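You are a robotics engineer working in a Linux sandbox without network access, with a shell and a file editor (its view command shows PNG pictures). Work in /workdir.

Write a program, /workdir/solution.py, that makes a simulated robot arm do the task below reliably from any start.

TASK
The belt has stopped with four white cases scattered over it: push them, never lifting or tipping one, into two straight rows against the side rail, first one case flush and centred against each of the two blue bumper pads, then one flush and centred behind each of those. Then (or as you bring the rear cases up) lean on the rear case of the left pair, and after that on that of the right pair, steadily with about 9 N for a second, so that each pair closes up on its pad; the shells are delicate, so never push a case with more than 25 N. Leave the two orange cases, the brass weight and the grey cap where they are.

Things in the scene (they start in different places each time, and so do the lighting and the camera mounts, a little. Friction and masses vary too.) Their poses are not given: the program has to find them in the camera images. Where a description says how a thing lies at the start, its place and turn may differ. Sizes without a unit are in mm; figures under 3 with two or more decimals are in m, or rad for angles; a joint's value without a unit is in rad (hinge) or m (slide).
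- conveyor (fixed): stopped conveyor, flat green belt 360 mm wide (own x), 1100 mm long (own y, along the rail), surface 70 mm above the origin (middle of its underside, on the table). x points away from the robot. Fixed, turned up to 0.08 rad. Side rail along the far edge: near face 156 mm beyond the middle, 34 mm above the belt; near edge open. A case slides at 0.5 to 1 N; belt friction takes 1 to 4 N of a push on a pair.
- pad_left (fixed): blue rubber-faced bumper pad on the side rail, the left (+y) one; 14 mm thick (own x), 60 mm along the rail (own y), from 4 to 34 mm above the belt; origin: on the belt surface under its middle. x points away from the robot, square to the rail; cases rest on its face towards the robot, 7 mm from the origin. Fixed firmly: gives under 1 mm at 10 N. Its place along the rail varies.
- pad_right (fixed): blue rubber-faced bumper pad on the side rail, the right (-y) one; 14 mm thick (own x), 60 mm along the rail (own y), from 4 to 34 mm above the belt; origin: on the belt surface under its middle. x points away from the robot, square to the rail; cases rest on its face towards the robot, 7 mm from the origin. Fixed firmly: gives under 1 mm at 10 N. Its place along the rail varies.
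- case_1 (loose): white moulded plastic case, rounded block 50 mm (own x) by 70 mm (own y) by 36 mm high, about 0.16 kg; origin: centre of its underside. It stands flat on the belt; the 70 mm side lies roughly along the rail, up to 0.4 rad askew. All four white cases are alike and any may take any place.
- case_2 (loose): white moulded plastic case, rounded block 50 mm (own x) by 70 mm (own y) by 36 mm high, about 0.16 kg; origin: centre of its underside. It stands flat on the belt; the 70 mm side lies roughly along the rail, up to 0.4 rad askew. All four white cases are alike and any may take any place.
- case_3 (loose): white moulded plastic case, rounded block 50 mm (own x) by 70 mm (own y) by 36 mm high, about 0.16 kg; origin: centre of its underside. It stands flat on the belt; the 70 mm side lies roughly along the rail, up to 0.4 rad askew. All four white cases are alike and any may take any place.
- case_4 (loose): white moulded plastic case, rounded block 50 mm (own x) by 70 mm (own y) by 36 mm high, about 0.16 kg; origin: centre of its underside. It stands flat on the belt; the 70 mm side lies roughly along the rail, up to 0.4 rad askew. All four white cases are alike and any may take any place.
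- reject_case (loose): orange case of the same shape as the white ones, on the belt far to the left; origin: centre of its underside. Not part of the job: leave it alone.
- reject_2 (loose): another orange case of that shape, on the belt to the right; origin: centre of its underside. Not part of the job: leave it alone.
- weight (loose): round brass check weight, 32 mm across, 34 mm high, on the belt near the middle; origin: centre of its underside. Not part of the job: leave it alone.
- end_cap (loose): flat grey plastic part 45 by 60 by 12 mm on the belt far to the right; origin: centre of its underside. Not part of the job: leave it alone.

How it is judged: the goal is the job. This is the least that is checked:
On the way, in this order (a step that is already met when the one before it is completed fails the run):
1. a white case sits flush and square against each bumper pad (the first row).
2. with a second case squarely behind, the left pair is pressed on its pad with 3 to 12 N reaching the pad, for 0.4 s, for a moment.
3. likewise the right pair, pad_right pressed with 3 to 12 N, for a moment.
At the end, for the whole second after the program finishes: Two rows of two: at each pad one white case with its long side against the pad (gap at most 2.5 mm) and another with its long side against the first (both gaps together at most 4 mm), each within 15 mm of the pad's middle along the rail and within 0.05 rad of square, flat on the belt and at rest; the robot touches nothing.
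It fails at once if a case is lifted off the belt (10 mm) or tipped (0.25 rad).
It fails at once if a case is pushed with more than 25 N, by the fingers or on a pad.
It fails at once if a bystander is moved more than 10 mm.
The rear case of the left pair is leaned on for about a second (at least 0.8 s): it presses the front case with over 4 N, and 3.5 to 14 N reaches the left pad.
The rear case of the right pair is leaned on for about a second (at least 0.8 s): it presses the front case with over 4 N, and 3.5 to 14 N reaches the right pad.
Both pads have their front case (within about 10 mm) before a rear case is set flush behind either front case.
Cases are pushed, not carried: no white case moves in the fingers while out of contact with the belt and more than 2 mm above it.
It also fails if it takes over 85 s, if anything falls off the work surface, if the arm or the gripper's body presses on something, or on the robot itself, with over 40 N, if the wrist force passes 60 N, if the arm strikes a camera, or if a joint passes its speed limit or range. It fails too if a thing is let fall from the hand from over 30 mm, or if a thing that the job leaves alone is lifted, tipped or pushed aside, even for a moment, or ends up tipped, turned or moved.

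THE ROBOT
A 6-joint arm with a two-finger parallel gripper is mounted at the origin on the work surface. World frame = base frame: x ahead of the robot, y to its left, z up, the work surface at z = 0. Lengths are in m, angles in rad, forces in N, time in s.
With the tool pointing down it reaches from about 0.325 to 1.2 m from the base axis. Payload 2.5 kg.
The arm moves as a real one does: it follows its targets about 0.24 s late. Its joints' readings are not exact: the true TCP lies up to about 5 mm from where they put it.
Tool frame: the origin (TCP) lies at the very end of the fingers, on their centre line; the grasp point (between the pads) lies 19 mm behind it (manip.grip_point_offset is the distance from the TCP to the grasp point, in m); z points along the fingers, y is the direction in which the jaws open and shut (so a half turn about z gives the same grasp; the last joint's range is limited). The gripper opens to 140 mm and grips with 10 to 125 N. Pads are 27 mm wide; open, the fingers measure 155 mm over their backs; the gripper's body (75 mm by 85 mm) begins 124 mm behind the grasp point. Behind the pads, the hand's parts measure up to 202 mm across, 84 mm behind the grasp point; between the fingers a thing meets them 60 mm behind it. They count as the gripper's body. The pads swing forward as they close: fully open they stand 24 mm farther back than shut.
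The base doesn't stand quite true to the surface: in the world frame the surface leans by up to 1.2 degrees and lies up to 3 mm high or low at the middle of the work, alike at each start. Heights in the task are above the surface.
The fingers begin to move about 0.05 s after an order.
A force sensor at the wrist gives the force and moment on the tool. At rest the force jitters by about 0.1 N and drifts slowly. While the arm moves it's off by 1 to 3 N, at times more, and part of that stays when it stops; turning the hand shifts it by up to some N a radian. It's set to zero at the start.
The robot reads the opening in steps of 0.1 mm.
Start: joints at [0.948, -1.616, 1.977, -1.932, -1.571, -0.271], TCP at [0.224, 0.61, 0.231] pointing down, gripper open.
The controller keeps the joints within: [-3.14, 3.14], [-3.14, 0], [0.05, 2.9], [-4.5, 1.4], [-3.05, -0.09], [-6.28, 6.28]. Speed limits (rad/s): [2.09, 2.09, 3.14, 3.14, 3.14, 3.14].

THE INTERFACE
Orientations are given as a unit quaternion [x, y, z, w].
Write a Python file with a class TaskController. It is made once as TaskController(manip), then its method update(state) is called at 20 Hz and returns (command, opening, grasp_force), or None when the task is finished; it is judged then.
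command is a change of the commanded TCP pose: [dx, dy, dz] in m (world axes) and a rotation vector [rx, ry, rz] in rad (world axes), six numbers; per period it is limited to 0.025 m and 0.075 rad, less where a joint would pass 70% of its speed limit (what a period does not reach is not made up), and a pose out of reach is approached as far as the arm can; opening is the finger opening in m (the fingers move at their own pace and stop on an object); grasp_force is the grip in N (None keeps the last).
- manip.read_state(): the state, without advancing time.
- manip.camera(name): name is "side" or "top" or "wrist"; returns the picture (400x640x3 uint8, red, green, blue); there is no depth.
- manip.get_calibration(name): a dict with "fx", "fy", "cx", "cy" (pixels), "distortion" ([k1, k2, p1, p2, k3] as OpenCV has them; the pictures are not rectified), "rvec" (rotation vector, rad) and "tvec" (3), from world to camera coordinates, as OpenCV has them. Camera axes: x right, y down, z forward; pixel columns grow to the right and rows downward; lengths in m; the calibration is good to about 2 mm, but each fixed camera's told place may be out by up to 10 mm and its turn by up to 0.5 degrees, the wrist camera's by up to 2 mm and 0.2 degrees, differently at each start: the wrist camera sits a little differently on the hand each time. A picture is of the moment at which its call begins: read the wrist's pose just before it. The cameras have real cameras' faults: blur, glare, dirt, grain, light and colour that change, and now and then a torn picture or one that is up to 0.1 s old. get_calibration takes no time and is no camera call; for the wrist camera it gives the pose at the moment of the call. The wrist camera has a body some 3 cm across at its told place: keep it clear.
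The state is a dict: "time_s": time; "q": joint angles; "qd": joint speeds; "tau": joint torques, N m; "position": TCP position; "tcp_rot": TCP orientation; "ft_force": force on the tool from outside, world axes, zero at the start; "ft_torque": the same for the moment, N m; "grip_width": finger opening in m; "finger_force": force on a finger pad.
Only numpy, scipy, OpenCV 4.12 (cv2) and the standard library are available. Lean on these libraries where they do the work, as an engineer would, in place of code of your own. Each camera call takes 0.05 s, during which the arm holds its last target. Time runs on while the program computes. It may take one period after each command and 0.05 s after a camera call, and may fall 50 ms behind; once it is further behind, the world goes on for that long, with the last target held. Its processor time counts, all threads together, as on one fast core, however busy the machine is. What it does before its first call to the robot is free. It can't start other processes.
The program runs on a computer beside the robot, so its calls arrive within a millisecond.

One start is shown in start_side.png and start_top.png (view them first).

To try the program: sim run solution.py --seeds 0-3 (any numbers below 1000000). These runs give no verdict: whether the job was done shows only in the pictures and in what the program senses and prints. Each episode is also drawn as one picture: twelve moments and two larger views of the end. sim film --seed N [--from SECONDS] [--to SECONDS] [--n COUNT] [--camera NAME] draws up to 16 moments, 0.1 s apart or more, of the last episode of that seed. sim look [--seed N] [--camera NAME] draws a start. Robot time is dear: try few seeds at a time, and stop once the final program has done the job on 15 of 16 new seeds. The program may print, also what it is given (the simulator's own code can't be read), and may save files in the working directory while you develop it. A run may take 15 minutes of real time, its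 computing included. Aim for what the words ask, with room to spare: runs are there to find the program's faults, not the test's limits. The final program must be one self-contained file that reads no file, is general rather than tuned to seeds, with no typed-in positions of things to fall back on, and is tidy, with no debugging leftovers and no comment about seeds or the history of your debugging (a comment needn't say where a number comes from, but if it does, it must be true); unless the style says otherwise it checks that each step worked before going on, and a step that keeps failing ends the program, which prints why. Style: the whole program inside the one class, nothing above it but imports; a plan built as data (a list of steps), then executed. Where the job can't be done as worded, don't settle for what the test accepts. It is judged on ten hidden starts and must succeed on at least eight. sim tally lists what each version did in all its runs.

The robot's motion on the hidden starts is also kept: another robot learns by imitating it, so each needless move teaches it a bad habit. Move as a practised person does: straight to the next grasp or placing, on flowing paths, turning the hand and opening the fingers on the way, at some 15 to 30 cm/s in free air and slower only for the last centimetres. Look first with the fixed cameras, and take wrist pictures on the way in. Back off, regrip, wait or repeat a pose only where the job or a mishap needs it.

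View /workdir/start_side.png

View /workdir/start_top.png

```bash
cd /workdir; ls -la; sim --help; sim run --help; sim look --help; nproc; python3 -V
```

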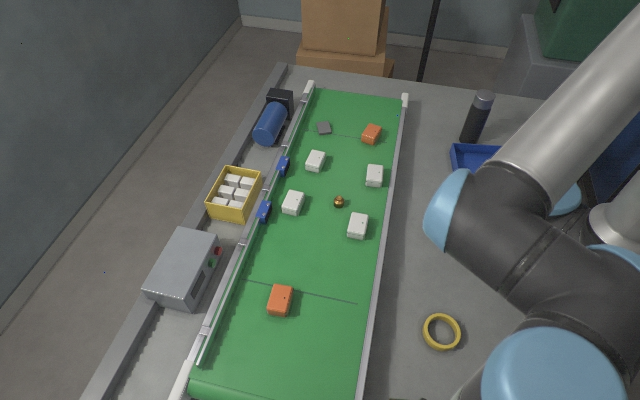

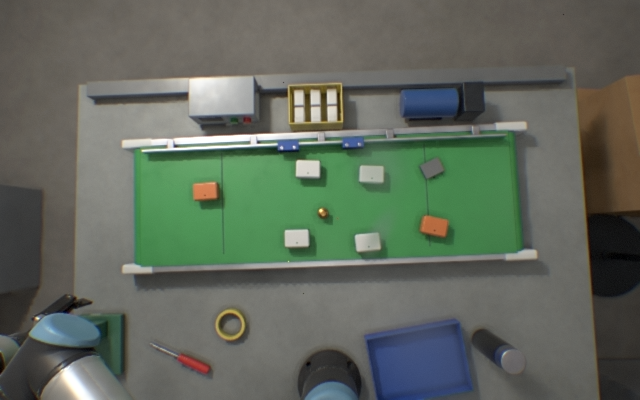

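```text
total 628
drwxr-xr-x  3 agent agent   4096 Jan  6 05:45 .
drwxr-xr-x 23 root  root    4096 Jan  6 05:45 ..
drwxr-xr-x  2 agent agent   4096 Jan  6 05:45 pics
-rw-r--r--  1 agent agent 346846 Jan  1  1970 start_side.png
-rw-r--r--  1 agent agent 279468 Jan  1  1970 start_top.png
usage: sim [-h] {run,look,film,tally} ...

positional arguments:
  {run,look,film,tally}

options:
  -h, --help            show this help message and exit
usage: sim run [-h] [--seeds SEEDS] [--film] program

positional arguments:
  program

options:
  -h, --help     show this help message and exit
  --seeds SEEDS
  --film
usage: sim look [-h] [--seed SEED] [--camera CAMERA]

options:
  -h, --help       show this help message and exit
  --seed SEED
  --camera CAMERA
4
Python 3.13.15
```

```bash
cd /workdir; for s in 0 1 2 3 4 5 6 7 8 9 10 11; do sim look --seed $s --camera top; done; sim look --seed 0 --camera wrist; ls pics; sim tally
```

```text
picture: /workdir/pics/look_1.png
picture: /workdir/pics/look_2.png
picture: /workdir/pics/look_3.png
picture: /workdir/pics/look_4.png
picture: /workdir/pics/look_5.png
picture: /workdir/pics/look_6.png
picture: /workdir/pics/look_7.png
picture: /workdir/pics/look_8.png
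picture: /workdir/pics/look_9.png
picture: /workdir/pics/look_10.png
picture: /workdir/pics/look_11.png
picture: /workdir/pics/look_12.png
picture: /workdir/pics/look_13.png
look_1.png
look_10.png
look_11.png
look_12.png
look_13.png
look_2.png
look_3.png
look_4.png
look_5.png
look_6.png
look_7.png
look_8.png
look_9.png
no runs yet
```

```bash
cd /workdir; python3 -c "
import cv2,numpy as np
im=[cv2.imread(f'pics/look_{i}.png') for i in range(1,13)]
print(im[0].shape)
im=[i[50:340] for i in im]
cv2.imwrite('m.png',np.vstack([np.hstack(im[i:i+3]) for i in range(0,12,3)]))"
```

View /workdir/m.png

View /workdir/pics/look_13.png

```text
(400, 640, 3)
```

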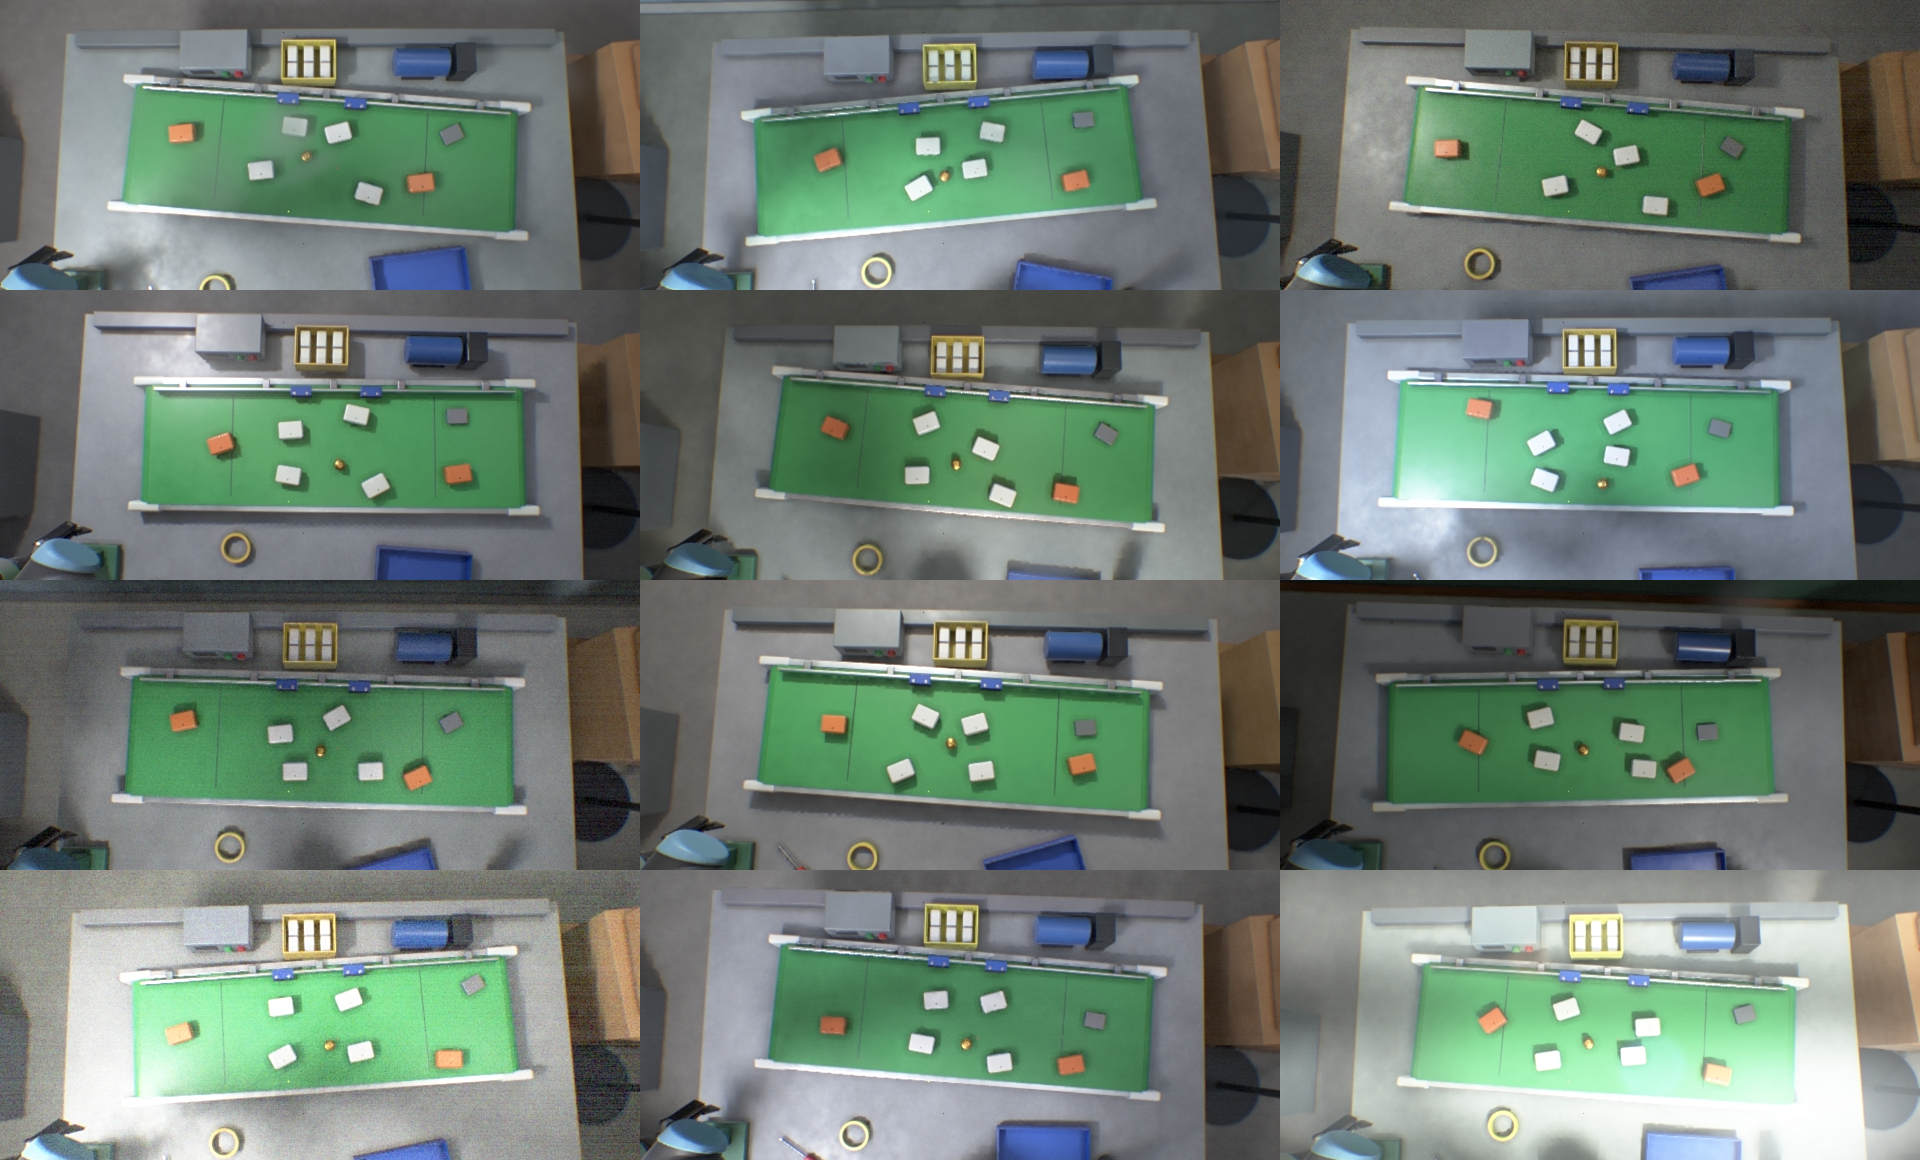

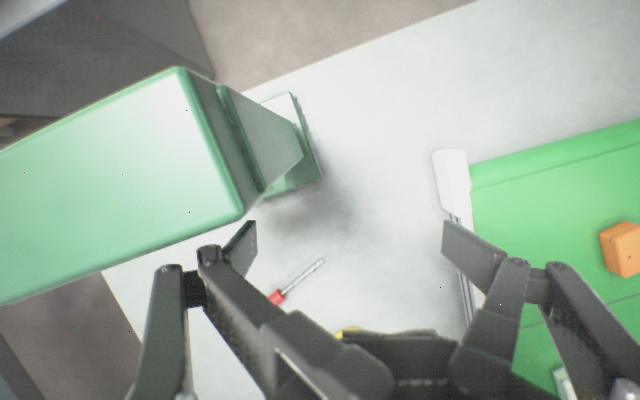

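```bash
cd /workdir; mkdir -p d; cat > probe.py <<'E'
import numpy as np, cv2, pickle, time
from scipy.spatial.transform import Rotation as R
class TaskController:
    def __init__(s,m):
        s.m=m; s.g=s.run(); s.log=[]; s.st=[]
    def snap(s,n):
        st=s.m.read_state(); c=s.m.get_calibration(n); im=s.m.camera(n); s.log.append((n,st,c,im))
    def update(s,st):
        s.st.append((st,getattr(s,'p',None))); return next(s.g,None)
    def go(s,p,yaw,T,o):
        r=R.from_euler('z',yaw)*s.r0; dp=np.array(p)-s.p; dr=(r*s.r.inv()).as_rotvec(); n=int(T*20)
        u=np.linspace(0,1,n+1); u=np.diff(u*u*(3-2*u))
        for k in u:
            s.p=s.p+dp*k; yield np.r_[dp*k,dr*k],o,10
        s.r=r
        for k in range(14): yield np.zeros(6),o,10
        s.snap('wrist'); s.snap('side'); s.snap('top')
    def run(s):
        for n in ['top','top','top','side','side','wrist']: s.snap(n)
        st=s.m.read_state(); print(st)
        s.p=np.array(st['position']); s.r=R.from_quat(st['tcp_rot'])
        for n in ['top','side','wrist']:
            c=s.m.get_calibration(n); Rc=R.from_rotvec(c['rvec']); C=-Rc.inv().apply(c['tvec']); print(n,c,C)
        ct=s.r.inv().apply(C-s.p); print('cam in tool',ct,(s.r.inv()*Rc.inv()).as_matrix(), s.r.as_matrix())
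        sg=np.sign(ct[0]); s.r0=R.from_matrix(np.diag([sg,-sg,-1]))
        yield from s.go([.45,.3,.23],0,2.5,.035)
        yield from s.go([.5,.1,.2],0,1.5,.035)
        yield from s.go([.58,.09,.135],0,1,.035)
        yield from s.go([.58,-.09,.135],0,1.5,.035)
        yield from s.go([.58,-.09,.135],1.57,1.8,.0)
        pickle.dump((s.log,s.st),open('d/probe_%d.pkl'%(s.log[0][3].sum()%100000),'wb'))
E
sim run probe.py --seeds 11; ls d
```

```text
seed 11: ran (14.15 s)
  peaks (forces smoothed over 0.04 s; joint_speed as a share of its limit): {'wrist_N': 0.67, 'joint_speed': 0.4}
  printed:
    {'time_s': 0.3, 'q': array([ 0.94800168, -1.61630183,  1.97740403, -1.93190073, -1.57079901,
           -0.27100281]), 'qd': array([ 3.24650499e-04,  4.55156815e-04, -9.79090518e-05,  2.78193446e-04,
            3.93712802e-04, -4.44707388e-04]), 'tau': array([ 9.41413137e-01, -4.08740288e+01, -4.45957004e+01, -4.23298303e+00,
            4.22435323e-02, -4.07815416e-03]), 'position': array([0.22398896, 0.6102004 , 0.23121222]), 'tcp_rot': array([8.19933064e-01, 5.72459406e-01, 1.48953999e-06, 8.97379159e-07]), 'ft_force': array([ 0.03185087, -0.01306729,  0.16792696]), 'ft_torque': array([-0.00960912, -0.00299818, -0.00204894]), 'finger_force': 0.0, 'grip_width': 0.13999999999999999}
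    top {'fx': 393.61, 'fy': 393.09, 'cx': 317.26, 'cy': 201.02, 'distortion': array([-0.04968,  0.05976, -0.0006 ,  0.00123, -0.02101]), 'rvec': array([ 2.1480629 , -2.16044494,  0.11176053]), 'tvec': array([0.02050487, 0.55543203, 1.17620089])} [4.13688950e-01 9.21900144e-04 1.23338328e+00]
    side {'fx': 384.2166666666667, 'fy': 384.0944444444445, 'cx': 321.66666666666663, 'cy': 199.23888888888888, 'distortion': array([ 7.630e-03, -4.988e-02, -9.000e-05, -4.700e-04,  3.309e-02]), 'rvec': array([ 0.27594544, -2.88979647,  0.96743521]), 'tvec': array([0.53899967, 0.10783114, 1.14932204])} [0.39000394 0.69775333 0.99203154]
    wrist {'fx': 278.11111111111114, 'fy': 282.05555555555554, 'cx': 319.5, 'cy': 199.5, 'distortion': array([-0.0428, -0.001 ,  0.    ,  0.    ,  0.    ]), 'rvec': array([-2.88707531,  0.51257608,  0.05591462]), 'tvec': array([0.02212625, 0.60666347, 0.59729154])} [0.22713822 0.68240533 0.45609047]
    cam in tool [ 0.06886835 -0.02192331 -0.22487822] [[ 2.75100967e-04 -9.77553914e-01 -2.10685238e-01]
     [ 9.99999559e-01  4.58078807e-04 -8.19686693e-04]
     [ 8.97798377e-04 -2.10684920e-01  9.77553609e-01]] [[ 3.44580458e-01  9.38756789e-01  3.47007246e-06]
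     [ 9.38756789e-01 -3.44580458e-01  2.33820673e-07]
     [ 1.41521990e-06  3.17698404e-06 -1.00000000e+00]]
seed 11 drawn, picture: /workdir/pics/film_1_11.png
1 run
probe_36064.pkl
```

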